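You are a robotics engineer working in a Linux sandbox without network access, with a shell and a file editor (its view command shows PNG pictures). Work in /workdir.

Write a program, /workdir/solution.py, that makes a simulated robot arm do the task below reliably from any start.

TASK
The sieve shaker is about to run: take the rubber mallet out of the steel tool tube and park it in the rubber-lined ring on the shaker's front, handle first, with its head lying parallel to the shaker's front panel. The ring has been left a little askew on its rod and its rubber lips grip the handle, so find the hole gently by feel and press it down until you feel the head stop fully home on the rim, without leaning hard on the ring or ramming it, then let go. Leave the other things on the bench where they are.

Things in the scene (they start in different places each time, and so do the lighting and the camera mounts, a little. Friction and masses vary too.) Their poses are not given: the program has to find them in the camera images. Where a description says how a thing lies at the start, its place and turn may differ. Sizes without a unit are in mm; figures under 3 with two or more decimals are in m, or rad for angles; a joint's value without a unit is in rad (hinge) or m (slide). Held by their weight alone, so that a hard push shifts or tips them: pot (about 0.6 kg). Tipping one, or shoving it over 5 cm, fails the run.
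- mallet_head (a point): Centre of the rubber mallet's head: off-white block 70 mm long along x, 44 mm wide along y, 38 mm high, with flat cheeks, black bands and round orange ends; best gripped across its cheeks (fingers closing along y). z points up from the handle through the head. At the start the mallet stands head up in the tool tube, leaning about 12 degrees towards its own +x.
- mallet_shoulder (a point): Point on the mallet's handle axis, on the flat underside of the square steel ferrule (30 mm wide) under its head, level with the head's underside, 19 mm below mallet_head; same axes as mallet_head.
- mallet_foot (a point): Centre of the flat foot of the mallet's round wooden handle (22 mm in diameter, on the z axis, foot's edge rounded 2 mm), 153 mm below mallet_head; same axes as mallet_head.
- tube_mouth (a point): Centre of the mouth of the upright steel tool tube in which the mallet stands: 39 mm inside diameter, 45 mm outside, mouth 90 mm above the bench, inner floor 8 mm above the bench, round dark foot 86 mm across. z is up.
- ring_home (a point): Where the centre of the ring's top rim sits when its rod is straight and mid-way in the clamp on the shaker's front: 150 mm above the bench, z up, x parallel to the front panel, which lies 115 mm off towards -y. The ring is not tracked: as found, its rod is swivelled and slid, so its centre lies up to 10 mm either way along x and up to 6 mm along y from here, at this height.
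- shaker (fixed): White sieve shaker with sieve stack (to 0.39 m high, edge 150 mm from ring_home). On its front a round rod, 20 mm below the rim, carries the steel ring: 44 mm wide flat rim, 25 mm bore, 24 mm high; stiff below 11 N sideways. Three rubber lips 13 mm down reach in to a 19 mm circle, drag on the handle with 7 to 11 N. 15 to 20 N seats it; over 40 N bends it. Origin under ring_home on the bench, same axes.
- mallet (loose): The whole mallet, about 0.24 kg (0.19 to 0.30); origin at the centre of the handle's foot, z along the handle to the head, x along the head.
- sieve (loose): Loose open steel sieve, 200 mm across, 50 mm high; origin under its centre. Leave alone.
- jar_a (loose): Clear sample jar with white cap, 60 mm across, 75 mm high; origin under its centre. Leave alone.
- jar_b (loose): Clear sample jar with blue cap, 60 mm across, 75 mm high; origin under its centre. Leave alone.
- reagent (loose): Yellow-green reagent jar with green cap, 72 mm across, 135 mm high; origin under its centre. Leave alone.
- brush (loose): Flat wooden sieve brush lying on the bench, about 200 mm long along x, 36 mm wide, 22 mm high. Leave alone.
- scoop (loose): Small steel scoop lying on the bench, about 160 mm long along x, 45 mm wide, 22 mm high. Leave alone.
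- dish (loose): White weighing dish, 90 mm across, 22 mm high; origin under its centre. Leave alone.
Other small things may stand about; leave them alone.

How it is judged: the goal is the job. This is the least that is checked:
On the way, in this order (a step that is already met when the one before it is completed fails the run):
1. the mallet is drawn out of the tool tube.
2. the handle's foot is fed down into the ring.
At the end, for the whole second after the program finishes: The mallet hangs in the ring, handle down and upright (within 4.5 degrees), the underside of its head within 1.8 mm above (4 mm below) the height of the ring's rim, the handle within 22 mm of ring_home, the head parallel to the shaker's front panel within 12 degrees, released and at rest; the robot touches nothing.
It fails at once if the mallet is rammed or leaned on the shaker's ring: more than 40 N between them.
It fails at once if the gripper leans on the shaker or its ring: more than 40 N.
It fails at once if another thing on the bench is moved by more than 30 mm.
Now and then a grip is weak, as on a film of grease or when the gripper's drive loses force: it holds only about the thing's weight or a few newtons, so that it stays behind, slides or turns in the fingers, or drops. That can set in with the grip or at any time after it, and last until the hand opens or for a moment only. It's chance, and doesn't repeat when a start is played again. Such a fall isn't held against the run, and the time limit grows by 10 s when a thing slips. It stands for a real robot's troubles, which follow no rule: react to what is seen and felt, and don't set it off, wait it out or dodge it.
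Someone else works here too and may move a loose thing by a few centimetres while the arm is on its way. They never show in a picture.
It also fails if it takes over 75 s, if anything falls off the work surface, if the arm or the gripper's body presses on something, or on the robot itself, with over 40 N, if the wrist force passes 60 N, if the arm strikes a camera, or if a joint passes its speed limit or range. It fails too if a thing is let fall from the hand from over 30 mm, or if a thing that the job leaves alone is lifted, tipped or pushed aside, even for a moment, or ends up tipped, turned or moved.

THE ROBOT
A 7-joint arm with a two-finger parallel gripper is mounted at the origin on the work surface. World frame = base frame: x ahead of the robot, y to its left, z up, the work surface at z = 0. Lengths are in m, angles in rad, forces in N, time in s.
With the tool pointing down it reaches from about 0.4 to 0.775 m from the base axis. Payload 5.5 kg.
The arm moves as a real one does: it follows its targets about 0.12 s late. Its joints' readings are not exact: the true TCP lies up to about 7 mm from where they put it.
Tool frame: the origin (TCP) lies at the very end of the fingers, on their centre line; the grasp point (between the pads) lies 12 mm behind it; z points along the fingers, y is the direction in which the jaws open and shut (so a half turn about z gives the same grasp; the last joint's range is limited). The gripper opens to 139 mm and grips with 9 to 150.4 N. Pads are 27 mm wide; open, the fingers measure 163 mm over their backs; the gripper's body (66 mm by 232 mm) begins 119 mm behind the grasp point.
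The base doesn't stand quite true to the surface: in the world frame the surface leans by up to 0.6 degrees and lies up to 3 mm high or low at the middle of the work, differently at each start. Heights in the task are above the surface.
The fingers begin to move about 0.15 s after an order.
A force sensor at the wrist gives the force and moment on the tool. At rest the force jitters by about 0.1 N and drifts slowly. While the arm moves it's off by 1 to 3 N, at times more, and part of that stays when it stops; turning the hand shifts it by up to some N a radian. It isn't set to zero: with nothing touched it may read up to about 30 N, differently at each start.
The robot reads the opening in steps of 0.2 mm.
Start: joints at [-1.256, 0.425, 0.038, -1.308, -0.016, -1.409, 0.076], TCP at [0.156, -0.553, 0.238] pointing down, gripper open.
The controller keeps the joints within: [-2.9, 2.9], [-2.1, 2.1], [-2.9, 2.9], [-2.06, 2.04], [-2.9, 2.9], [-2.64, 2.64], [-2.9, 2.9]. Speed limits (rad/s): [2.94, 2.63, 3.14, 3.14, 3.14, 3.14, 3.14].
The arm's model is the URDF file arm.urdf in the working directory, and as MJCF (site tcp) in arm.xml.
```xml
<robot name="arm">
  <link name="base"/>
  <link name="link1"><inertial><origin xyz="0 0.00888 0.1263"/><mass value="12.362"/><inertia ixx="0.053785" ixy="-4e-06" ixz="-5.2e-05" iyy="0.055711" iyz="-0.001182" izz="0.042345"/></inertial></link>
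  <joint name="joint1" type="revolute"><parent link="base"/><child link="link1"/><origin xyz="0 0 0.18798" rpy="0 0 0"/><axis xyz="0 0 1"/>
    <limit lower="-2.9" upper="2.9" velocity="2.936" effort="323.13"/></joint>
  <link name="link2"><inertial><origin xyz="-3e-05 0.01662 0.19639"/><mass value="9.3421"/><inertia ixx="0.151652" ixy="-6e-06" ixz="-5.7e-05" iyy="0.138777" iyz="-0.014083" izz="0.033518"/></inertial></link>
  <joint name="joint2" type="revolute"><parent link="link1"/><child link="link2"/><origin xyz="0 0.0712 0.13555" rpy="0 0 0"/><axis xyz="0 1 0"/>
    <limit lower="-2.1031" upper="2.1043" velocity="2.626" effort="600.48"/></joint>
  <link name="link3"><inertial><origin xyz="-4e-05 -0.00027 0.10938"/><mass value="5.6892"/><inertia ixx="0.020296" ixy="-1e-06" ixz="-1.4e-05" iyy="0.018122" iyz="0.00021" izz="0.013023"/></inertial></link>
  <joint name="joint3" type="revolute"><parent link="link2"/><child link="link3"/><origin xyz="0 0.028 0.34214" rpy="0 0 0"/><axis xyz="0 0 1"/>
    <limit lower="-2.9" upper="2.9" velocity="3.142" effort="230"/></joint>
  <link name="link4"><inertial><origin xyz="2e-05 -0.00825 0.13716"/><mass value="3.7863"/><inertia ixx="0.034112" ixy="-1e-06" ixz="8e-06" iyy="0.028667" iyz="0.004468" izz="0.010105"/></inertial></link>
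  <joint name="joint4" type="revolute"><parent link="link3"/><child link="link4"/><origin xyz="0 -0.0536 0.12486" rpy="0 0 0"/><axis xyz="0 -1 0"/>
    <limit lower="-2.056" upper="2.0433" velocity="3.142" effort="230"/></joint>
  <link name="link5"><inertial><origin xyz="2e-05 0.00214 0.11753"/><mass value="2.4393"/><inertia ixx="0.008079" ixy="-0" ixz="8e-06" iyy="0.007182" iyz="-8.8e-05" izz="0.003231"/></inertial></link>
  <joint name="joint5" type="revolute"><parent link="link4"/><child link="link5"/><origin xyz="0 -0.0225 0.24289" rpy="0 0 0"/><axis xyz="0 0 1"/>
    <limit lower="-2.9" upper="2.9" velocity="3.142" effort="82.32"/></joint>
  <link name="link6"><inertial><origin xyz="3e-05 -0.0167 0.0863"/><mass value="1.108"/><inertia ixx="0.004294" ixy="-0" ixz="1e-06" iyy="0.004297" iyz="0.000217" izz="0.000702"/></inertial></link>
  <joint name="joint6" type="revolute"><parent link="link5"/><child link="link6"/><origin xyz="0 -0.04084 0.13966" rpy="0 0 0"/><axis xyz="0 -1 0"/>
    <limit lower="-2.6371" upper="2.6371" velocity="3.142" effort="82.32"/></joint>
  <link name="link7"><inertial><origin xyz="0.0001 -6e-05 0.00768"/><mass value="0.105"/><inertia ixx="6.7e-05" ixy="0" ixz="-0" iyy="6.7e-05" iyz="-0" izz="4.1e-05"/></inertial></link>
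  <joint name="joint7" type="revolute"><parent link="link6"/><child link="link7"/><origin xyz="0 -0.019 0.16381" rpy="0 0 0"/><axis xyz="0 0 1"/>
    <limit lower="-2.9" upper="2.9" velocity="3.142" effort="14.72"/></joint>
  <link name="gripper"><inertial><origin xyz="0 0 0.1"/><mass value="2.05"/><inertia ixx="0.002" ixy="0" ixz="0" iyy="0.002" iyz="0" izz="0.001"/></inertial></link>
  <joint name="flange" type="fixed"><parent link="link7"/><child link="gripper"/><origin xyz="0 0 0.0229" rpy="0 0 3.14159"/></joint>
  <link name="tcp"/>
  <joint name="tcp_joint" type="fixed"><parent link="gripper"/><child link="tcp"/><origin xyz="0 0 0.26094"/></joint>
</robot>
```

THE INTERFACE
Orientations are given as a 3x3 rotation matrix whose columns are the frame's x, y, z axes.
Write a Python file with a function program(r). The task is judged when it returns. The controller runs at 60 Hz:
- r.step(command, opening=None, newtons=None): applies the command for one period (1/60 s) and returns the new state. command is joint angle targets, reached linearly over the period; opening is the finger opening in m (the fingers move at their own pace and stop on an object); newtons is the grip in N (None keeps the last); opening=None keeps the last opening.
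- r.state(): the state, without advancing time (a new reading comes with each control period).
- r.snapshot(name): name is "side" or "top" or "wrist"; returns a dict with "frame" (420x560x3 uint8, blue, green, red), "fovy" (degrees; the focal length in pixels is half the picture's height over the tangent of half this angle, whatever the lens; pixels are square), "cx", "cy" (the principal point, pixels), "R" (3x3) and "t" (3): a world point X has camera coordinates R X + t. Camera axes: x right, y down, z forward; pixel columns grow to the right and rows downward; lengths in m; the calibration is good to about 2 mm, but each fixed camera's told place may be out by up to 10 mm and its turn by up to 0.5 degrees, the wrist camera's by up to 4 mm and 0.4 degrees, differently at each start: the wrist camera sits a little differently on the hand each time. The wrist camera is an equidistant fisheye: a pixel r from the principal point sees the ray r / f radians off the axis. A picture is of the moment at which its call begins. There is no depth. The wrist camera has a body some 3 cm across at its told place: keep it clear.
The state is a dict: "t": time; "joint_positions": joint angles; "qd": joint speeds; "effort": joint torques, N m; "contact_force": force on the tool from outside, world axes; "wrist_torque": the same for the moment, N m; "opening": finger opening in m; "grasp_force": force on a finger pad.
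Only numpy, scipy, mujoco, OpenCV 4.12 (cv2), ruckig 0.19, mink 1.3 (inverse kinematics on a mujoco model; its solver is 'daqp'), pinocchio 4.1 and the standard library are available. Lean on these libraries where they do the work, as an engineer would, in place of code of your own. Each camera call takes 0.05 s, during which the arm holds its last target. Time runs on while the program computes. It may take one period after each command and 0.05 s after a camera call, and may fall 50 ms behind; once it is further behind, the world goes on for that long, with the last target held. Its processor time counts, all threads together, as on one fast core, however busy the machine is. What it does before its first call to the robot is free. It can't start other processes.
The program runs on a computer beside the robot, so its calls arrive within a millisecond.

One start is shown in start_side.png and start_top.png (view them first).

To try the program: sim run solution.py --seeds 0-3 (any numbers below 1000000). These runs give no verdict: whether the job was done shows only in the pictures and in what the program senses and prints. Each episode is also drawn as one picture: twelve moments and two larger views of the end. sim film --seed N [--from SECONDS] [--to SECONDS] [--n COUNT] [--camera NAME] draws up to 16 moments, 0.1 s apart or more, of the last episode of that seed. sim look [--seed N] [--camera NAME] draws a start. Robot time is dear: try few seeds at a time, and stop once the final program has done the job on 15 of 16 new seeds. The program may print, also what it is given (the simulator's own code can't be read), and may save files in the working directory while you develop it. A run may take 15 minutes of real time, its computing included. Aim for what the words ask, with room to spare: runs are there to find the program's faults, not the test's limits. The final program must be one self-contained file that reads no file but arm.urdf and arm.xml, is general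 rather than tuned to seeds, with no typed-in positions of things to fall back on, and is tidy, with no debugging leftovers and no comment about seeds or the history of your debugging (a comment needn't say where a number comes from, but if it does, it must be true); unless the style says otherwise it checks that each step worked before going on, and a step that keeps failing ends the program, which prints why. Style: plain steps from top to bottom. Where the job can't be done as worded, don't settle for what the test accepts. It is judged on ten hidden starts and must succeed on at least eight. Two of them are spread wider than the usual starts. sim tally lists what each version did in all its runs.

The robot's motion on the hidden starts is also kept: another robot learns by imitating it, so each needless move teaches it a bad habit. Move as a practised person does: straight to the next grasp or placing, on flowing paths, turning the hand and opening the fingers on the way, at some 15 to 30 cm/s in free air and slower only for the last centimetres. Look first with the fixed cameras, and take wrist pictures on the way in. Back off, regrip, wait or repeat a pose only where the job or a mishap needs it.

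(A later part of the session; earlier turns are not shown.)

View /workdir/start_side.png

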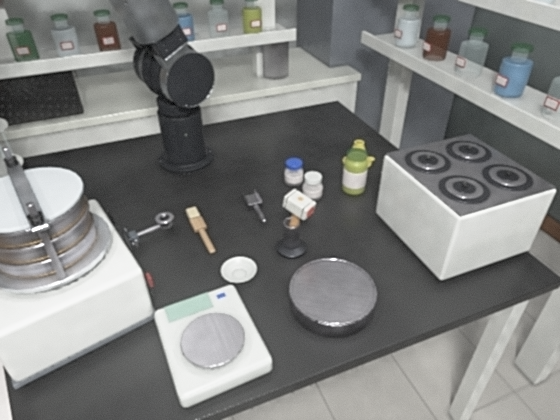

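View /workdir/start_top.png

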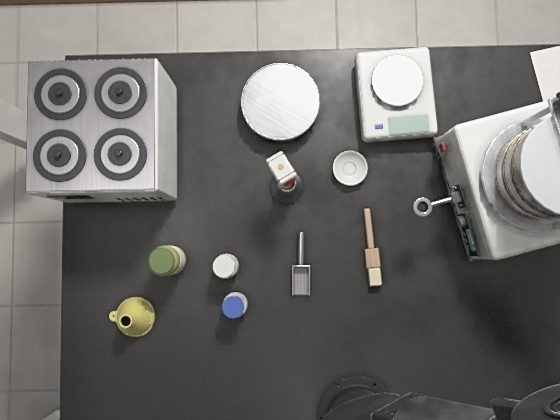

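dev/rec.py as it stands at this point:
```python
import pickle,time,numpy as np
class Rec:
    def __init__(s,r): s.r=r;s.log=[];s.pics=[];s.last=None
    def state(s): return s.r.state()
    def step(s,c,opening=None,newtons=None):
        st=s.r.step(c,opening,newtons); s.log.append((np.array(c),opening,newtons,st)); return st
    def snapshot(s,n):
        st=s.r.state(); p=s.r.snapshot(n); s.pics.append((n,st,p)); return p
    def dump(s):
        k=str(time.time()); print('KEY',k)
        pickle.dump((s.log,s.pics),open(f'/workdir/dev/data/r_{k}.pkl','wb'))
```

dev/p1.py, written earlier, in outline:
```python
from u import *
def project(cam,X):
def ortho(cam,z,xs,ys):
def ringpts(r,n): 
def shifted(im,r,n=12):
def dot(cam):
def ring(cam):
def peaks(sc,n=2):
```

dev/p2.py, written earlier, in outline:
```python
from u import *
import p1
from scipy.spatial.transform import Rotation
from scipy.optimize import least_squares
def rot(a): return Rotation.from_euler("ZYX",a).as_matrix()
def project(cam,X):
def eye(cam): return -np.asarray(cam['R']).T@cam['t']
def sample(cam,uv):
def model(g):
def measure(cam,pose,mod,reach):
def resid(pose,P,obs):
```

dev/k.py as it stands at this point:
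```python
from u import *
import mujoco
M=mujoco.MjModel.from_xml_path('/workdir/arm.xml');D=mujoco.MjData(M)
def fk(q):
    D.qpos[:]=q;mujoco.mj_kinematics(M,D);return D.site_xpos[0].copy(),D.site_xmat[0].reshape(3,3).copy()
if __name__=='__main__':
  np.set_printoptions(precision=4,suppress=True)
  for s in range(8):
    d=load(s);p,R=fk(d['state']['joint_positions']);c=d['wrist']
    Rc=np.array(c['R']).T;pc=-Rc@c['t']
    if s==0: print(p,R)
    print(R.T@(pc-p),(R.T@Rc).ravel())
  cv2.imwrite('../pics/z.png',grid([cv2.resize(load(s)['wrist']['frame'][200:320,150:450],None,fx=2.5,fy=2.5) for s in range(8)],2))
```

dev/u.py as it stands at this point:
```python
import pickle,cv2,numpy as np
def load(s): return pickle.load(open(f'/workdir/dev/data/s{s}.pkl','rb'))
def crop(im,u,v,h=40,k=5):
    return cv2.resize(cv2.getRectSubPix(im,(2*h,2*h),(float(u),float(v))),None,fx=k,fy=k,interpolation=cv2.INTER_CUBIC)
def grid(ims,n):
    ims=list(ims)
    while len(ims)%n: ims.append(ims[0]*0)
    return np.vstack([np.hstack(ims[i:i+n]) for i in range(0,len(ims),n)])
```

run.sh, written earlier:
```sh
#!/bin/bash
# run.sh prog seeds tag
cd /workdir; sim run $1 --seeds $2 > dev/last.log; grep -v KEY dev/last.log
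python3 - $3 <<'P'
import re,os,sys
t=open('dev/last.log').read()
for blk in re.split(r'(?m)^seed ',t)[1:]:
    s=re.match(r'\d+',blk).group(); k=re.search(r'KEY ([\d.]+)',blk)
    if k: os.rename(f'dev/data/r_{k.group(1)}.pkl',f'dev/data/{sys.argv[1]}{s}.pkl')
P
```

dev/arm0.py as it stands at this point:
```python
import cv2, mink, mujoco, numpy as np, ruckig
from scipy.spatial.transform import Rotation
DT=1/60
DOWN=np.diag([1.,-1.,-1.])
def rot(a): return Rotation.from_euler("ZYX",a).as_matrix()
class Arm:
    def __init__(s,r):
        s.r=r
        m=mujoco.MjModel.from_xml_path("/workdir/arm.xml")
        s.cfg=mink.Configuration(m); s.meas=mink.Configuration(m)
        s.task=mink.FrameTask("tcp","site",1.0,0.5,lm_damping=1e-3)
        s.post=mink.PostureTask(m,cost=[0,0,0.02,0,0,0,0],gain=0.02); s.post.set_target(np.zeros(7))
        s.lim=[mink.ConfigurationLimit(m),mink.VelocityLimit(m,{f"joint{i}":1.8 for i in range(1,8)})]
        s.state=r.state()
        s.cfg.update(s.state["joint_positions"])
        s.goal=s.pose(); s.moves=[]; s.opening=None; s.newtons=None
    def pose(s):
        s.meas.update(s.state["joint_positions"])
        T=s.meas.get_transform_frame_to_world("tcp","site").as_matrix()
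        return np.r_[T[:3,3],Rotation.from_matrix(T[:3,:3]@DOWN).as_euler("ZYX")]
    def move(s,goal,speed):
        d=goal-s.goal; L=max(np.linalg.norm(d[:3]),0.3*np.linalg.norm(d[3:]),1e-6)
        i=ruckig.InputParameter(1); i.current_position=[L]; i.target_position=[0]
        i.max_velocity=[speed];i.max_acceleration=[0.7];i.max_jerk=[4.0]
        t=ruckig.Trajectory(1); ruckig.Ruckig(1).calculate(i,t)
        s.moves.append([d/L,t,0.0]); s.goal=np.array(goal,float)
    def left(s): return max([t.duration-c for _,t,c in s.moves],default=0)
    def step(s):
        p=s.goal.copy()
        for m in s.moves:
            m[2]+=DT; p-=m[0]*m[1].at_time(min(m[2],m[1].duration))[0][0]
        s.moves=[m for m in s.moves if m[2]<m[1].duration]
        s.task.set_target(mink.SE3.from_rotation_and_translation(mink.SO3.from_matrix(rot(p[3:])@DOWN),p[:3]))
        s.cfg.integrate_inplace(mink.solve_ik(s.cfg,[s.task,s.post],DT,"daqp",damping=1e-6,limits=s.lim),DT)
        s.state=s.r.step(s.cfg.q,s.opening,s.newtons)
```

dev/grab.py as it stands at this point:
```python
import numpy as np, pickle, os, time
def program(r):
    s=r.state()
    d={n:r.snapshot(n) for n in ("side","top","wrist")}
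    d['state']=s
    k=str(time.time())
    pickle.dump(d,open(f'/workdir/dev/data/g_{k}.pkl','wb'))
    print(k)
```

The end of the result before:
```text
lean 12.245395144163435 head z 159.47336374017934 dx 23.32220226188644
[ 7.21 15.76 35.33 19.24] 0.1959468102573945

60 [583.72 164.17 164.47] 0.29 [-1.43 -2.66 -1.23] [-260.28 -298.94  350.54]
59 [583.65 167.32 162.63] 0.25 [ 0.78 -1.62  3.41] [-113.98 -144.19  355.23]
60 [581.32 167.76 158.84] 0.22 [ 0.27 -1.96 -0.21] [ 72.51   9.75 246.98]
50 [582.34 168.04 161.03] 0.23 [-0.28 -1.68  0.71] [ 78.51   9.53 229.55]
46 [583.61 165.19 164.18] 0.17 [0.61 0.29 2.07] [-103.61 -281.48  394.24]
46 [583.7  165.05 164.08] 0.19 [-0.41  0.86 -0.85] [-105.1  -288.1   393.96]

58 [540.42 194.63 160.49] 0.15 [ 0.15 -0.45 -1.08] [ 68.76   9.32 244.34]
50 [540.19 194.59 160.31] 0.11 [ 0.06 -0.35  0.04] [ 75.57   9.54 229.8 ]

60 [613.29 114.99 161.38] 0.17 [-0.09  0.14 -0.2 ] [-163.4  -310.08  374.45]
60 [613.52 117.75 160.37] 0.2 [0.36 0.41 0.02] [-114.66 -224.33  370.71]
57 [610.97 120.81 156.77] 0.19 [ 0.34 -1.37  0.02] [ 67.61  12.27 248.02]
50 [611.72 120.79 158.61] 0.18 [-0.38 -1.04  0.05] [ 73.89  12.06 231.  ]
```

```bash
cd /workdir/dev; python3 - <<'E'
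s=open('arm0.py').read()
s=s.replace("def step(s):","def step(s,dt=DT):").replace("m[2]+=DT","m[2]+=dt").replace('[s.task,s.post],DT,"daqp",damping=1e-6,limits=s.lim),DT)','[s.task,s.post],dt,"daqp",damping=1e-6,limits=s.lim),dt)')
s+='''    def look(s):
        s.step(2.5*DT); c=s.r.snapshot("wrist"); s.step(2.5*DT); return c
'''
open('arm0.py','w').write(s)
E
cat > e2.py <<'E'
import sys; sys.path.insert(0,'/workdir/dev')
from arm0 import *
from rec import Rec
import p1,p2
from p2 import least_squares
MOD=p2.model([.0072,.025,.0156,.0353,.0192,.019]);LEAN=np.radians(12.2)
def fitm(cam,p0,sig):
    p=p0
    for reach in (4,2):
        o=[p2.measure(cam,p,MOD,reach)]
        p=least_squares(lambda x:np.r_[p2.resid(x,MOD[0],o)/.5,(x-p0)/sig],p,loss='soft_l1',x_scale=[1,1,1,30,30,30],max_nfev=6).x
    return p
def fitr(cam,c):
    A=np.arange(32)*np.pi/16;U=np.c_[np.cos(A),np.sin(A),0*A]
    g=np.arange(-.05,.05,.001);X,Y=np.meshgrid(g+c[0],g+c[1],indexing='ij')
    im=cv2.GaussianBlur(p2.sample(cam,p2.project(cam,np.dstack([X,Y,X*0+c[2]]))).mean(2),(0,0),1)
    rim=p1.shifted(im,0.0344,16);sc=np.sort(rim-p1.shifted(im,0.018,16),0)[2][25:75,25:75]
    i=np.unravel_index(sc.argmax(),sc.shape);c=np.array([X[25:75,25:75][i],Y[25:75,25:75][i],c[2]])
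    for _ in range(2):
        rr=np.arange(.018,.026,.0002);pr=p2.sample(cam,p2.project(cam,c+U[:,None]*rr[None,:,None])).mean(2)
        e=rr[4:-4][np.abs(pr[:,8:]-pr[:,:-8]).argmax(1)]
        x=least_squares(lambda x:(U[:,:2]@x[:2]+x[2]-e)/3e-4,[0,0,.022],loss='cauchy',x_scale=1e-3).x
        c=c+[x[0],x[1],0]
    return c,x[2]
def program(r):
    r=Rec(r)
    a=Arm(r)
    c=r.snapshot('top'); r.snapshot('side')
    m=np.array(p1.peaks(p1.dot(c))[0][:2]); g=np.array(p1.peaks(p1.ring(c))[0][:2]); sy=np.radians(p1.yaw(c,g)[0])
    im=p1.ortho(c,0.16,m[0]+np.arange(-.05,.0501,.001),m[1]+np.arange(-.05,.0501,.001))
    red=np.maximum(im[...,2]-im[...,1]-35,0); I,J=np.mgrid[-50:51,-50:51]
    my=np.arctan2(-(red*J).sum(),-(red*I).sum()); print(m,my,g,sy,r.state()['t'])
    def go(p,v,early=0):
        a.move(np.array(p,float),v)
        while a.left()>early: a.step()
    def wait(t):
        for _ in range(int(t*60)): a.step()
    a.opening=0.1
    go([0.36,-0.22,0.33,-0.5,0,0],0.28,0.5)
    go([m[0]-0.01,m[1],0.25,my,0.15,0],0.28,0.3)
    cam=a.look(); d,sc=p2.finddot(cam,m)
    p=fitm(cam,np.r_[d-rot([my,LEAN,0])@[0,0,.019],my,LEAN,0],[.01,.01,.005,.2,.002,.002]);print(p)
    gp=lambda p:np.r_[p[:3]+rot(p[3:])@[.008,0,-.010],p[3:]]
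    go(gp(p),0.12,0.4)
    p=fitm(a.look(),p,[.01,.01,.005,.2,.002,.002]);print(p)
    go(gp(p),0.12,0); wait(.1); a.look()
    a.opening=0.0;a.newtons=100; wait(1.0); a.look();print(a.state['opening'],a.state['grasp_force'])
    go(np.r_[gp(p)[:3]+rot([p[3],0,0])@[-.0233+.002,0,.175],p[3],0,0],0.2,0.35)
    a.look()
    a.move(np.array([g[0],g[1],0.325,sy,0,0]),.25); G=np.r_[g,.15]
    while a.left()>0.65: a.step()
    G,rad=fitr(a.look(),G);print(G*1e3,rad*1e3)
    wait(.15);a.look()
    go(np.r_[G+rot([sy,0,0])@[.008,0,.143+.015],sy,0,0],.1); wait(.3); a.look(); r.snapshot('side')
    f0=a.state['contact_force'];z0=a.goal[2]
    for i in range(1200):
        f=a.state['contact_force']-f0
        a.goal[2]-=DT*np.clip((18-f[2])*0.002,-.01,.025 if .04<z0-a.goal[2]<.135 else .008)
        a.step()
        if i%60==0: a.look()
        if f[2]>17 or np.hypot(*f[:2])>12 or z0-a.goal[2]>.16: break
    wait(.5); print(z0-a.goal[2],a.state['contact_force']-f0)
    if z0-a.goal[2]>.1:
        a.opening=.08; wait(.6); go(a.goal+[0,0,.07,0,0,0],.15)
    a.look();r.snapshot('side')
    r.dump()
E
./run.sh dev/e2.py 3-5 b
```

```text
seed 3: ran (26.64 s, 0.09 s of it while the program computed)
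  peaks (forces smoothed over 0.04 s; joint_speed as a share of its limit): {'wrist_N': 18.3, 'joint_speed': 0.22}
  printed:
    [0.58 0.16] 0.25273591232133497 [ 0.56 -0.15] 0.2094395102393196 0.1917
    [ 0.58  0.17  0.16  0.25  0.21 -0.  ]
    [ 0.58  0.17  0.16  0.24  0.2  -0.  ]
    0.04324 99.98432278633118
    [ 562.96 -143.67  150.  ] 21.377945959656312
    0.15267513161156698 [-3.83  0.54 20.44]
seed 4: ran (26.76 s, 0.09 s of it while the program computed)
  peaks (forces smoothed over 0.04 s; joint_speed as a share of its limit): {'wrist_N': 18.15, 'joint_speed': 0.22}
  printed:
    [0.53 0.19] -0.3748277568681132 [ 0.57 -0.18] -0.2094395102393196 0.1917
    [ 0.54  0.19  0.16 -0.39  0.21 -0.  ]
    [ 0.54  0.19  0.16 -0.38  0.21 -0.  ]
    0.04324 99.95205574214197
    [ 585.67 -183.69  150.  ] 21.450191561459118
    0.1524615761330573 [-1.25  4.92 19.61]
seed 5: ran (15.42 s, 0.1 s of it while the program computed)
  peaks (forces smoothed over 0.04 s; joint_speed as a share of its limit): {'wrist_N': 16.47, 'joint_speed': 0.22}
  printed:
    [0.61 0.12] -0.16020271380820128 [ 0.52 -0.18] -0.22689280275926285 0.2
    [ 0.61  0.12  0.16 -0.16  0.21 -0.  ]
    [ 0.61  0.12  0.16 -0.15  0.21 -0.  ]
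    0.04347 99.55506829749311
    [ 531.86 -183.71  150.  ] 20.804316475703022
    0.026934081466220616 [ 0.02  4.68 17.62]
seed 3 drawn, picture: /workdir/pics/film_33_3.png
seed 4 drawn, picture: /workdir/pics/film_33_4.png
seed 5 drawn, picture: /workdir/pics/film_33_5.png
3 run
```

```bash
cd /workdir/dev; cat > tr.py <<'E'
from k import *
import sys
np.set_printoptions(precision=2,suppress=True,linewidth=160)
log,pics=pickle.load(open(f'data/{sys.argv[1]}.pkl','rb'))
t0,t1,n=float(sys.argv[2]),float(sys.argv[3]),int(sys.argv[4])
pp=None
for i,(c,o,nn,s) in enumerate(log):
    p,R=fk(s['joint_positions']);pc,_=fk(c)
    if i%n==0 and t0<=s['t']<=t1: print(f"{s['t']:.2f}",p*1e3,(pc-p)*1e3,None if pp is None else round(np.linalg.norm(p-pp)/(s['t']-tp),3),s['contact_force'],s['wrist_torque'],round(s['opening']*1e3,1),round(s['grasp_force']))
    pp=p;tp=s['t']
E
python3 tr.py b3 3.8 26.6 15; echo; python3 tr.py b5 5 16 8; python3 - <<'E'
from u import *
ims=[]
for s in (3,4,5):
    log,pics=pickle.load(open(f'data/b{s}.pkl','rb'))
    w=[p['frame'] for n,s,p in pics if n=='wrist']
    ims+=[crop(w[i],298,205,55,4) for i in (3,4,6,7)]
cv2.imwrite('../pics/z.png',grid(ims,4))
E
```

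View /workdir/pics/z.png

View /workdir/pics/film_33_3.png

```text
4.01 [574.86 159.78 244.01] [  2.01   0.65 -14.89] 0.076 [-0.02 -0.67  2.27] [ 0.11 -0.3  -0.  ] 100.0 0
4.26 [579.2  161.59 212.89] [  1.72   2.27 -13.3 ] 0.137 [ 0.48 -0.44 -0.14] [ 0.14 -0.42 -0.  ] 100.0 0
4.56 [584.32 166.04 176.84] [  1.46   1.92 -12.62] 0.122 [ 0.32  0.48 -0.4 ] [ 0.16 -0.52 -0.  ] 100.0 0
4.81 [586.95 169.11 150.56] [ 0.99  0.38 -1.43] 0.069 [ 0.29  0.38 -2.03] [ 0.19 -0.56 -0.  ] 100.0 0
5.11 [588.11 169.4  149.37] [-0.16  0.1  -0.33] 0.004 [-0.12 -0.47  0.35] [ 0.14 -0.47  0.  ] 100.0 0
5.36 [588.15 169.5  149.42] [-0.19 -0.01 -0.38] 0.001 [-0.03 -0.14  0.08] [ 0.14 -0.47 -0.01] 68.3 0
5.61 [588.09 169.42 149.41] [-0.13  0.08 -0.37] 0.0 [ 0.37 -0.67  0.68] [-0.16 -0.59  0.07] 43.2 100
5.86 [588.08 169.43 149.41] [-0.12  0.07 -0.36] 0.001 [ 0.43 -0.79  0.44] [-0.16 -0.6   0.06] 43.2 100
6.16 [588.08 169.42 149.41] [-0.12  0.07 -0.37] 0.0 [ 0.62 -0.9   0.4 ] [-0.18 -0.61  0.07] 43.2 100
6.41 [587.3  169.33 150.01] [-0.77 -0.19 11.07] 0.025 [ 2.35  0.96 -4.99] [ 0.34 -1.35  0.01] 43.2 100
6.66 [583.82 169.27 182.8 ] [-2.58 -1.42 23.08] 0.211 [ 0.42  1.74 -3.56] [ 0.18 -0.59 -0.01] 43.2 100
6.91 [578.6  168.2  235.06] [-3.23 -1.8  20.45] 0.201 [ 0.7  -0.37 -2.32] [ 0.11 -0.34 -0.01] 43.2 100
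7.16 [572.23 166.58 284.19] [-3.   -1.69 23.2 ] 0.194 [-0.08 -0.45 -2.76] [ 0.07 -0.19 -0.  ] 43.2 100
7.46 [567.42 164.09 323.02] [-0.39 -8.02  1.04] 0.041 [-1.03  0.92 -1.68] [ 0.16  0.05 -0.  ] 43.2 100
7.71 [565.65 135.4  322.12] [  0.03 -25.36   2.08] 0.201 [ 0.01  1.13 -2.89] [ 0.25 -0.08 -0.  ] 43.2 100
7.96 [564.27  74.71 324.06] [ -0.41 -27.06   0.33] 0.256 [-0.54 -0.12 -1.62] [ 0.04 -0.04 -0.  ] 43.2 100
8.21 [562.34  11.91 324.31] [ -0.31 -26.74   0.27] 0.251 [-1.39 -0.58 -3.2 ] [ 0.04 -0.05 -0.  ] 43.2 100
8.51 [560.13 -63.9  325.23] [ -0.27 -25.9   -0.42] 0.244 [ 0.89 -1.74 -1.88] [-0.17 -0.05 -0.  ] 43.2 100
8.81 [ 557.72 -133.19  325.09] [  0.84 -13.17  -0.58] 0.179 [-0.4  -1.74 -2.07] [-0.13 -0.02  0.  ] 43.2 100
9.06 [ 561.12 -151.11  319.59] [ 5.84  5.52 -6.49] 0.069 [-0.59 -1.05 -2.34] [-0.16  0.05  0.  ] 43.2 100
9.31 [ 570.29 -141.45  308.22] [ 0.5  -0.55 -0.22] 0.031 [ 0.04  0.31 -2.91] [ 0.13 -0.12 -0.  ] 43.2 100
9.56 [ 571.   -141.09  307.71] [-0.21 -0.92  0.29] 0.001 [-0.12 -0.35 -2.19] [ 0.03 -0.05 -0.  ] 43.2 100
9.96 [ 570.79 -142.01  307.24] [-0.01  0.   -0.44] 0.005 [-0.12 -0.19 -2.36] [ 0.03 -0.06 -0.  ] 43.2 100
10.21 [ 570.78 -141.99  305.63] [ 0.01 -0.01 -0.83] 0.008 [-0.02  0.   -2.29] [ 0.04 -0.04 -0.  ] 43.2 100
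10.46 [ 570.8  -141.96  303.64] [-0.01 -0.05 -0.84] 0.008 [-0.48 -0.23 -2.33] [ 0.03 -0.05  0.  ] 43.2 100
10.71 [ 570.8  -141.96  301.67] [-0.01 -0.04 -0.87] 0.007 [ 0.05 -0.04 -2.26] [ 0.02 -0.04  0.  ] 43.2 100
11.01 [ 570.79 -141.96  299.77] [-0.   -0.04 -0.7 ] 0.004 [ 0.16  0.2  -2.21] [ 0.03 -0.05 -0.01] 43.2 100
11.26 [ 570.79 -141.97  297.9 ] [-0.   -0.04 -0.83] 0.008 [ 0.03 -0.1  -2.4 ] [ 0.03 -0.05 -0.  ] 43.2 100
11.51 [ 570.8  -141.96  295.9 ] [-0.01 -0.05 -0.83] 0.008 [-0.16  0.08 -2.58] [ 0.02 -0.04  0.  ] 43.2 100
11.76 [ 570.8  -141.96  293.9 ] [-0.01 -0.04 -0.84] 0.008 [-0.09 -0.03 -2.59] [ 0.03 -0.05 -0.  ] 43.2 100
12.06 [ 570.81 -141.95  292.16] [-0.03 -0.05 -0.82] 0.002 [-0.29  0.91  0.81] [ 0.46  0.05 -0.  ] 43.2 100
12.31 [ 570.86 -141.92  290.55] [-0.07 -0.08 -1.21] 0.008 [-0.47  2.3   4.82] [1.04 0.19 0.  ] 43.2 100
12.56 [ 570.9  -141.96  288.73] [-0.11 -0.05 -1.4 ] 0.008 [-0.79  2.07  8.75] [ 1.07  0.36 -0.02] 43.2 100
12.81 [ 570.5  -142.53  286.45] [ 0.29  0.52 -1.12] 0.006 [-1.12 -1.15 -1.24] [-0.48  0.42  0.01] 43.2 100
13.11 [ 570.67 -142.43  284.43] [ 0.12  0.42 -0.83] 0.003 [-1.31 -2.3  -1.05] [-0.84  0.49  0.02] 43.2 100
13.36 [ 570.75 -142.35  282.97] [ 0.04  0.35 -1.37] 0.009 [-1.47 -2.55 -0.08] [-1.01  0.56  0.03] 43.2 100
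13.61 [ 570.82 -142.29  280.68] [-0.03  0.28 -1.08] 0.008 [-1.49 -2.44  1.86] [-0.98  0.58  0.02] 43.2 100
13.86 [ 570.84 -142.25  278.71] [-0.05  0.24 -1.11] 0.009 [-1.51 -2.88  4.15] [-1.    0.62  0.02] 43.2 100
14.16 [ 570.84 -142.25  276.35] [-0.05  0.25 -0.49] 0.007 [-1.64 -2.21  6.6 ] [-0.91  0.65  0.02] 43.2 100
14.41 [ 570.83 -142.23  275.05] [-0.04  0.23 -1.19] 0.007 [-1.59 -1.89  8.09] [-0.72  0.78  0.02] 43.2 100
14.66 [ 570.59 -142.23  272.4 ] [ 0.19  0.23 -0.53] 0.007 [-1.83 -3.86 -0.21] [-1.59  0.62  0.05] 43.2 100
14.91 [ 570.74 -142.25  270.76] [ 0.05  0.25 -0.89] 0.007 [-2.03 -3.27  3.01] [-1.34  0.77  0.04] 43.2 100
15.16 [ 570.83 -142.28  269.01] [-0.04  0.27 -1.14] 0.007 [-1.94 -3.15  6.57] [-1.24  0.84  0.04] 43.2 100
15.46 [ 570.94 -142.31  266.43] [-0.15  0.31 -2.54] 0.017 [-2.05 -3.47  6.46] [-1.38  0.84  0.03] 43.2 100
15.71 [ 570.97 -142.32  261.85] [-0.18  0.32 -2.48] 0.018 [-1.47 -4.03  6.57] [-1.54  0.79  0.04] 43.2 100
15.96 [ 570.97 -142.32  257.32] [-0.18  0.32 -2.53] 0.018 [-1.81 -4.01  6.43] [-1.52  0.79  0.04] 43.2 100
16.21 [ 570.98 -142.32  252.72] [-0.19  0.32 -2.54] 0.019 [-1.63 -4.03  6.58] [-1.51  0.79  0.04] 43.2 100
16.51 [ 571.01 -142.33  248.73] [-0.22  0.32 -2.41] 0.016 [-2.17 -4.02  6.53] [-1.47  0.81  0.04] 43.2 100
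16.76 [ 570.98 -142.32  244.32] [-0.19  0.31 -2.46] 0.018 [-1.66 -3.99  6.84] [-1.49  0.79  0.04] 43.2 100
17.01 [ 570.98 -142.33  239.79] [-0.19  0.32 -2.5 ] 0.018 [-1.93 -3.77  6.9 ] [-1.46  0.78  0.04] 43.2 100
17.26 [ 570.98 -142.32  235.31] [-0.19  0.32 -2.52] 0.018 [-1.85 -4.04  6.04] [-1.43  0.78  0.04] 43.2 100
17.56 [ 571.03 -142.32  231.17] [-0.24  0.31 -2.38] 0.014 [-2.34 -3.62  6.65] [-1.36  0.8   0.04] 43.2 100
17.81 [ 570.99 -142.32  226.77] [-0.2   0.31 -2.46] 0.018 [-2.04 -3.46  6.47] [-1.4   0.75  0.04] 43.2 100
18.06 [ 570.99 -142.32  222.25] [-0.21  0.32 -2.5 ] 0.018 [-2.18 -3.82  6.5 ] [-1.37  0.75  0.04] 43.2 100
18.31 [ 570.99 -142.32  217.7 ] [-0.2   0.31 -2.48] 0.018 [-1.66 -3.61  6.83] [-1.35  0.74  0.04] 43.2 100
18.61 [ 571.01 -142.31  213.49] [-0.22  0.31 -2.15] 0.01 [-1.82 -3.58  6.42] [-1.26  0.75  0.03] 43.2 100
18.86 [ 571.01 -142.31  209.27] [-0.22  0.31 -2.54] 0.019 [-1.84 -3.32  6.25] [-1.28  0.71  0.03] 43.2 100
19.11 [ 571.   -142.31  204.67] [-0.22  0.31 -2.48] 0.018 [-2.   -3.53  6.42] [-1.22  0.71  0.04] 43.2 100
19.36 [ 571.   -142.31  200.07] [-0.22  0.3  -2.5 ] 0.019 [-2.07 -3.97  6.48] [-1.19  0.7   0.03] 43.2 100
19.66 [ 570.97 -142.3   195.46] [-0.18  0.3  -1.87] 0.008 [-1.89 -3.43  6.5 ] [-1.14  0.66  0.03] 43.2 100
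19.91 [ 571.03 -142.29  191.54] [-0.24  0.28 -2.52] 0.018 [-2.01 -3.42  6.38] [-1.16  0.66  0.03] 43.2 100
20.16 [ 571.04 -142.29  186.98] [-0.25  0.28 -2.52] 0.018 [-2.08 -3.51  6.01] [-1.11  0.66  0.04] 43.2 100
20.41 [ 571.04 -142.26  182.29] [-0.26  0.26 -2.51] 0.019 [-2.   -3.47  6.21] [-1.11  0.64  0.02] 43.2 100
20.71 [ 571.   -142.25  177.3 ] [-0.21  0.25 -1.5 ] 0.008 [-1.72 -3.91  6.31] [-1.12  0.57  0.04] 43.2 100
20.96 [ 571.07 -142.24  173.78] [-0.28  0.23 -1.75] 0.017 [-1.68 -3.47  6.31] [-1.1   0.59  0.04] 43.2 100
21.21 [ 571.07 -142.24  171.34] [-0.28  0.23 -1.3 ] 0.007 [-1.39 -3.33  6.16] [-1.03  0.62  0.04] 43.2 100
21.46 [ 571.08 -142.23  169.35] [-0.29  0.23 -1.32] 0.008 [-1.76 -3.22  6.75] [-1.    0.6   0.04] 43.2 100
21.76 [ 571.05 -142.23  167.03] [-0.26  0.23 -0.72] 0.006 [-1.48 -3.2   5.96] [-1.    0.55  0.03] 43.2 100
22.01 [ 571.09 -142.2   165.62] [-0.31  0.2  -1.32] 0.008 [-1.62 -3.34  6.41] [-1.05  0.58  0.03] 43.2 100
22.26 [ 571.11 -142.21  163.63] [-0.32  0.2  -1.33] 0.008 [-1.92 -3.17  6.34] [-1.01  0.59  0.03] 43.2 100
22.51 [ 571.1  -142.2   161.62] [-0.31  0.2  -1.31] 0.009 [-1.94 -3.12  6.3 ] [-0.99  0.56  0.04] 43.2 100
22.76 [ 571.1  -142.2   159.61] [-0.32  0.2  -1.18] 0.008 [-1.44 -2.89  6.34] [-0.95  0.57  0.04] 43.2 100
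23.06 [ 571.12 -142.19  157.91] [-0.33  0.19 -1.34] 0.008 [-1.6  -2.8   6.03] [-0.9   0.56  0.03] 43.2 100
23.31 [ 571.24 -142.01  156.54] [-0.46  0.01 -1.21] 0.003 [-3.35  0.29 17.26] [-0.53  1.08 -0.05] 43.2 100
23.56 [ 571.29 -141.99  156.44] [-0.5  -0.02 -1.12] 0.0 [-3.87  0.22 18.2 ] [-0.67  1.2  -0.07] 43.2 100
23.81 [ 571.29 -141.98  156.44] [-0.5  -0.02 -1.11] 0.0 [-3.87 -0.   18.14] [-0.67  1.21 -0.07] 43.2 100
24.06 [ 571.12 -141.15  155.16] [-0.33 -0.85  0.16] 0.005 [ 0.06  0.25 -0.19] [ 0.03 -0.01 -0.  ] 75.0 0
24.31 [ 571.03 -141.47  155.04] [-0.24 -0.53  0.29] 0.003 [ 0.09 -0.14 -0.1 ] [ 0.02 -0.01 -0.  ] 80.0 0
24.56 [ 570.23 -141.66  155.32] [ 0.55 -0.35  6.74] 0.019 [-0.1   0.31 -0.44] [ 0.03  0.   -0.  ] 80.0 0
24.81 [ 570.33 -141.79  178.64] [ 0.45 -0.22 17.49] 0.159 [ 0.09  0.01 -0.23] [ 0.02 -0.03  0.  ] 80.0 0
25.06 [ 571.4  -142.05  215.27] [-0.61  0.04  8.25] 0.113 [0.12 1.07 1.2 ] [ 0.03 -0.01 -0.  ] 80.0 0

5.03 [617.4  119.59 146.12] [-0.11  0.35  0.24] 0.006 [ 0.32 -7.83 -0.43] [-0.5  -0.53  0.24] 100.0 0
5.17 [617.55 119.62 146.57] [-0.26  0.32 -0.2 ] 0.001 [ 0.35 -8.04 -0.51] [-0.51 -0.53  0.23] 98.9 0
5.30 [617.57 119.63 146.6 ] [-0.28  0.31 -0.23] 0.0 [ 0.56 -8.22 -0.74] [-0.52 -0.53  0.23] 68.3 0
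5.43 [617.58 119.7  146.61] [-0.29  0.24 -0.24] 0.001 [ 0.35 -8.96 -0.26] [-0.97 -0.48  0.34] 43.5 100
5.57 [617.56 119.71 146.62] [-0.27  0.23 -0.25] 0.0 [ 0.41 -9.71 -0.5 ] [-1.04 -0.53  0.36] 43.5 100
5.70 [617.54 119.74 146.63] [-0.25  0.2  -0.26] 0.0 [ 0.5  -9.66 -0.85] [-1.12 -0.53  0.36] 43.5 100
5.83 [617.5  119.79 146.6 ] [-0.21  0.16 -0.24] 0.0 [ 0.69 -9.56  0.02] [-1.07 -0.61  0.36] 43.5 100
5.97 [617.47 119.8  146.59] [-0.18  0.14 -0.23] 0.0 [ 0.87 -9.64  0.42] [-1.1  -0.64  0.36] 43.5 100
6.15 [617.45 119.81 146.58] [-0.18  0.14 -0.02] 0.0 [ 1.14 -9.67  0.98] [-1.11 -0.68  0.36] 43.5 100
6.28 [617.2  119.83 146.73] [-0.54  0.21  4.92] 0.007 [ 1.5  -8.85 -2.44] [-0.87 -1.06  0.29] 43.5 100
6.42 [615.55 119.92 151.92] [-0.88  0.41 16.26] 0.081 [ 1.83 -8.18 -5.81] [-0.58 -1.14  0.23] 43.5 100
6.55 [613.3  120.18 170.84] [-1.66  0.6  22.43] 0.187 [ 0.39 -8.56 -4.96] [-0.54 -0.65  0.23] 43.5 100
6.68 [611.55 121.2  198.68] [-3.1   0.06 21.07] 0.215 [-0.11 -7.13 -2.82] [-0.53 -0.49  0.23] 43.5 100
6.82 [608.97 122.03 226.36] [-3.7  -0.3  19.86] 0.203 [-0.52 -7.94 -3.21] [-0.52 -0.37  0.21] 43.5 100
6.95 [605.6  122.51 252.76] [-3.52 -0.3  19.93] 0.198 [-0.12 -7.4  -4.6 ] [-0.51 -0.29  0.2 ] 43.5 100
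7.08 [602.28 122.97 279.12] [-3.25 -0.31 18.94] 0.2 [-1.37 -8.19 -3.38] [-0.5 -0.2  0.2] 43.5 100
7.27 [597.77 123.45 310.44] [-1.39 -1.07  8.27] 0.13 [-0.66 -8.48 -1.43] [-0.49  0.01  0.19] 43.5 100
7.40 [596.36 122.45 320.5 ] [-2.26 -7.43  0.94] 0.042 [-0.86 -7.92 -1.11] [-0.41  0.01  0.19] 43.5 100
7.53 [592.48 113.63 320.11] [ -3.43 -17.78   1.57] 0.117 [-0.97 -6.14 -3.21] [-0.24 -0.03  0.18] 43.5 100
7.67 [587.08  91.53 319.49] [ -5.74 -25.02   2.55] 0.211 [-1.54 -6.35 -4.18] [-0.31 -0.08  0.18] 43.5 100
7.80 [579.41  60.54 321.6 ] [ -6.54 -26.24   0.82] 0.252 [-0.54 -7.38 -2.41] [-0.46 -0.02  0.17] 43.5 100
7.93 [570.96  27.86 322.93] [ -6.58 -25.8   -0.12] 0.253 [ 0.19 -8.32 -3.82] [-0.5  -0.01  0.18] 43.5 100
8.07 [562.4   -4.48 323.3 ] [ -6.49 -25.7   -0.11] 0.25 [ 0.09 -7.9  -3.42] [-0.48 -0.01  0.17] 43.5 100
8.20 [553.85 -36.67 323.62] [ -6.42 -25.75  -0.04] 0.249 [-1.31 -7.48 -3.88] [-0.49 -0.    0.17] 43.5 100
8.33 [545.31 -68.83 324.02] [ -8.01 -31.83   0.01] 0.25 [-0.58 -7.09 -3.09] [-0.48 -0.01  0.17] 43.5 100
8.52 [ 533.58 -113.02  324.62] [ -6.17 -25.51  -0.14] 0.248 [-1.71 -6.73 -4.17] [-0.43 -0.03  0.16] 43.5 100
8.70 [ 522.29 -154.94  324.9 ] [ -3.24 -16.06  -0.15] 0.194 [ 0.29 -8.97 -4.23] [-0.57  0.04  0.15] 43.5 100
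8.83 [ 517.75 -174.98  325.53] [ 2.79 -6.31 -3.57] 0.114 [-1.53 -8.95 -2.36] [-0.7   0.13  0.15] 43.5 100
8.97 [ 520.9  -183.13  322.43] [ 8.83 -0.91 -7.3 ] 0.08 [-2.19 -8.34 -2.26] [-0.6   0.17  0.16] 43.5 100
9.10 [ 530.77 -184.93  313.9 ] [ 7.07 -0.31 -4.59] 0.102 [-1.85 -8.06 -3.19] [-0.52 -0.04  0.16] 43.5 100
9.23 [ 537.75 -185.13  306.83] [ 1.91 -0.38  1.18] 0.044 [-0.3  -7.71 -4.33] [-0.49 -0.15  0.17] 43.5 100
9.37 [ 539.33 -185.25  306.41] [ 0.33 -0.26  1.59] 0.009 [-0.83 -7.4  -3.19] [-0.49 -0.03  0.16] 43.5 100
9.50 [ 539.56 -185.32  307.58] [ 0.1  -0.19  0.42] 0.008 [-1.11 -8.01 -3.37] [-0.49  0.    0.16] 43.5 100
9.73 [ 539.74 -185.18  308.14] [-0.08 -0.32 -0.27] 0.0 [-0.99 -7.74 -3.17] [-0.49  0.    0.16] 43.5 100
9.92 [ 540.13 -185.27  308.14] [-0.47 -0.24 -1.21] 0.006 [-1.19 -7.41 -3.3 ] [-0.48  0.02  0.16] 43.5 100
10.05 [ 540.34 -185.3   307.35] [-0.69 -0.21 -1.48] 0.01 [-1.   -7.64 -3.07] [-0.5  -0.    0.15] 43.5 100
10.18 [ 539.99 -185.3   306.  ] [-0.33 -0.2  -1.2 ] 0.01 [-0.55 -7.46 -3.3 ] [-0.49  0.01  0.16] 43.5 100
10.32 [ 539.81 -185.43  304.81] [-0.15 -0.08 -1.08] 0.009 [-1.08 -7.68 -3.43] [-0.5  -0.01  0.15] 43.5 100
10.45 [ 539.73 -185.48  303.69] [-0.07 -0.03 -1.03] 0.008 [-0.99 -7.41 -3.38] [-0.49 -0.    0.15] 43.5 100
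10.58 [ 539.69 -185.48  302.6 ] [-0.04 -0.02 -1.  ] 0.008 [-0.87 -7.78 -3.33] [-0.49 -0.    0.16] 43.5 100
10.72 [ 539.68 -185.49  301.53] [-0.02 -0.02 -1.  ] 0.008 [-0.81 -7.6  -3.33] [-0.48 -0.01  0.15] 43.5 100
10.90 [ 539.64 -185.47  300.17] [ 0.02 -0.03 -0.43] 0.005 [-1.28 -7.7  -3.55] [-0.49 -0.    0.15] 43.5 100
11.03 [ 539.71 -185.49  299.64] [-0.05 -0.01 -0.97] 0.007 [-1.29 -7.48 -2.71] [-0.49 -0.01  0.15] 43.5 100
11.17 [ 539.67 -185.48  298.62] [-0.01 -0.02 -1.02] 0.008 [-0.88 -7.48 -3.27] [-0.49 -0.    0.16] 43.5 100
11.30 [ 539.66 -185.48  297.57] [-0.01 -0.03 -1.04] 0.008 [-1.11 -7.4  -3.14] [-0.5  -0.    0.16] 43.5 100
11.43 [ 539.71 -185.4   296.52] [-0.05 -0.1  -1.06] 0.007 [-1.36 -7.93 -3.08] [-0.48 -0.    0.15] 43.5 100
11.57 [ 539.71 -185.4   295.48] [-0.06 -0.1  -1.08] 0.008 [-0.77 -7.6  -3.41] [-0.49 -0.01  0.16] 43.5 100
11.70 [ 539.72 -185.4   294.46] [-0.06 -0.11 -1.12] 0.007 [-0.9  -7.55 -3.  ] [-0.49 -0.    0.16] 43.5 100
11.83 [ 539.72 -185.41  293.42] [-0.07 -0.1  -1.15] 0.008 [-1.08 -7.52 -3.19] [-0.49  0.    0.16] 43.5 100
12.02 [ 539.67 -185.38  292.14] [-0.01 -0.12 -0.67] 0.005 [-0.91 -7.75 -3.18] [-0.48  0.    0.15] 43.5 100
12.15 [ 539.75 -185.4   291.3 ] [-0.1 -0.1 -0.9] 0.008 [-0.93 -7.61 -2.79] [-0.5  -0.    0.16] 43.5 100
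12.28 [ 539.71 -185.4   290.19] [-0.05 -0.11 -0.86] 0.008 [-0.76 -7.69 -3.44] [-0.5  -0.    0.17] 43.5 100
12.42 [ 539.72 -185.39  289.17] [-0.06 -0.12 -0.9 ] 0.007 [-0.65 -7.11 -1.7 ] [-0.25 -0.03  0.15] 43.5 100
12.55 [ 539.79 -185.38  288.23] [-0.13 -0.13 -1.03] 0.007 [-0.81 -6.48  0.14] [ 0.16 -0.04  0.14] 43.5 100
12.68 [ 539.84 -185.36  287.27] [-0.18 -0.14 -1.14] 0.007 [-0.81 -5.58  2.79] [ 0.61 -0.08  0.13] 43.5 100
12.82 [ 539.87 -185.36  286.3 ] [-0.22 -0.15 -1.23] 0.007 [-0.44 -3.98  5.41] [ 1.05 -0.11  0.13] 43.5 100
12.95 [ 539.93 -185.38  285.38] [-0.28 -0.13 -1.38] 0.007 [-0.8  -4.41  7.2 ] [ 1.03 -0.04  0.12] 43.5 100
13.13 [ 539.99 -185.38  284.52] [-0.33 -0.12 -1.32] 0.002 [-0.77 -3.63  9.27] [ 1.36 -0.04  0.12] 43.5 100
13.27 [ 540.07 -185.37  283.79] [-0.41 -0.14 -1.66] 0.006 [-0.97 -3.71 10.84] [1.32 0.03 0.13] 43.5 100
13.40 [ 540.12 -185.37  282.92] [-0.46 -0.14 -1.62] 0.006 [-0.8  -3.27 13.03] [1.53 0.05 0.12] 43.5 100
13.53 [ 540.16 -185.38  282.32] [-0.5  -0.13 -1.26] 0.003 [-0.72 -3.22 14.37] [1.7  0.06 0.12] 43.5 100
13.67 [ 540.18 -185.38  282.18] [-0.52 -0.12 -1.12] 0.0 [-0.78 -3.04 14.7 ] [1.72 0.07 0.12] 43.5 100
13.80 [ 540.19 -185.39  282.18] [-0.54 -0.12 -1.11] 0.0 [-0.88 -3.01 14.76] [1.72 0.08 0.11] 43.5 100
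13.93 [ 540.2  -185.39  282.17] [-0.54 -0.11 -1.11] 0.0 [-0.64 -3.08 14.77] [1.71 0.08 0.13] 43.5 100
```

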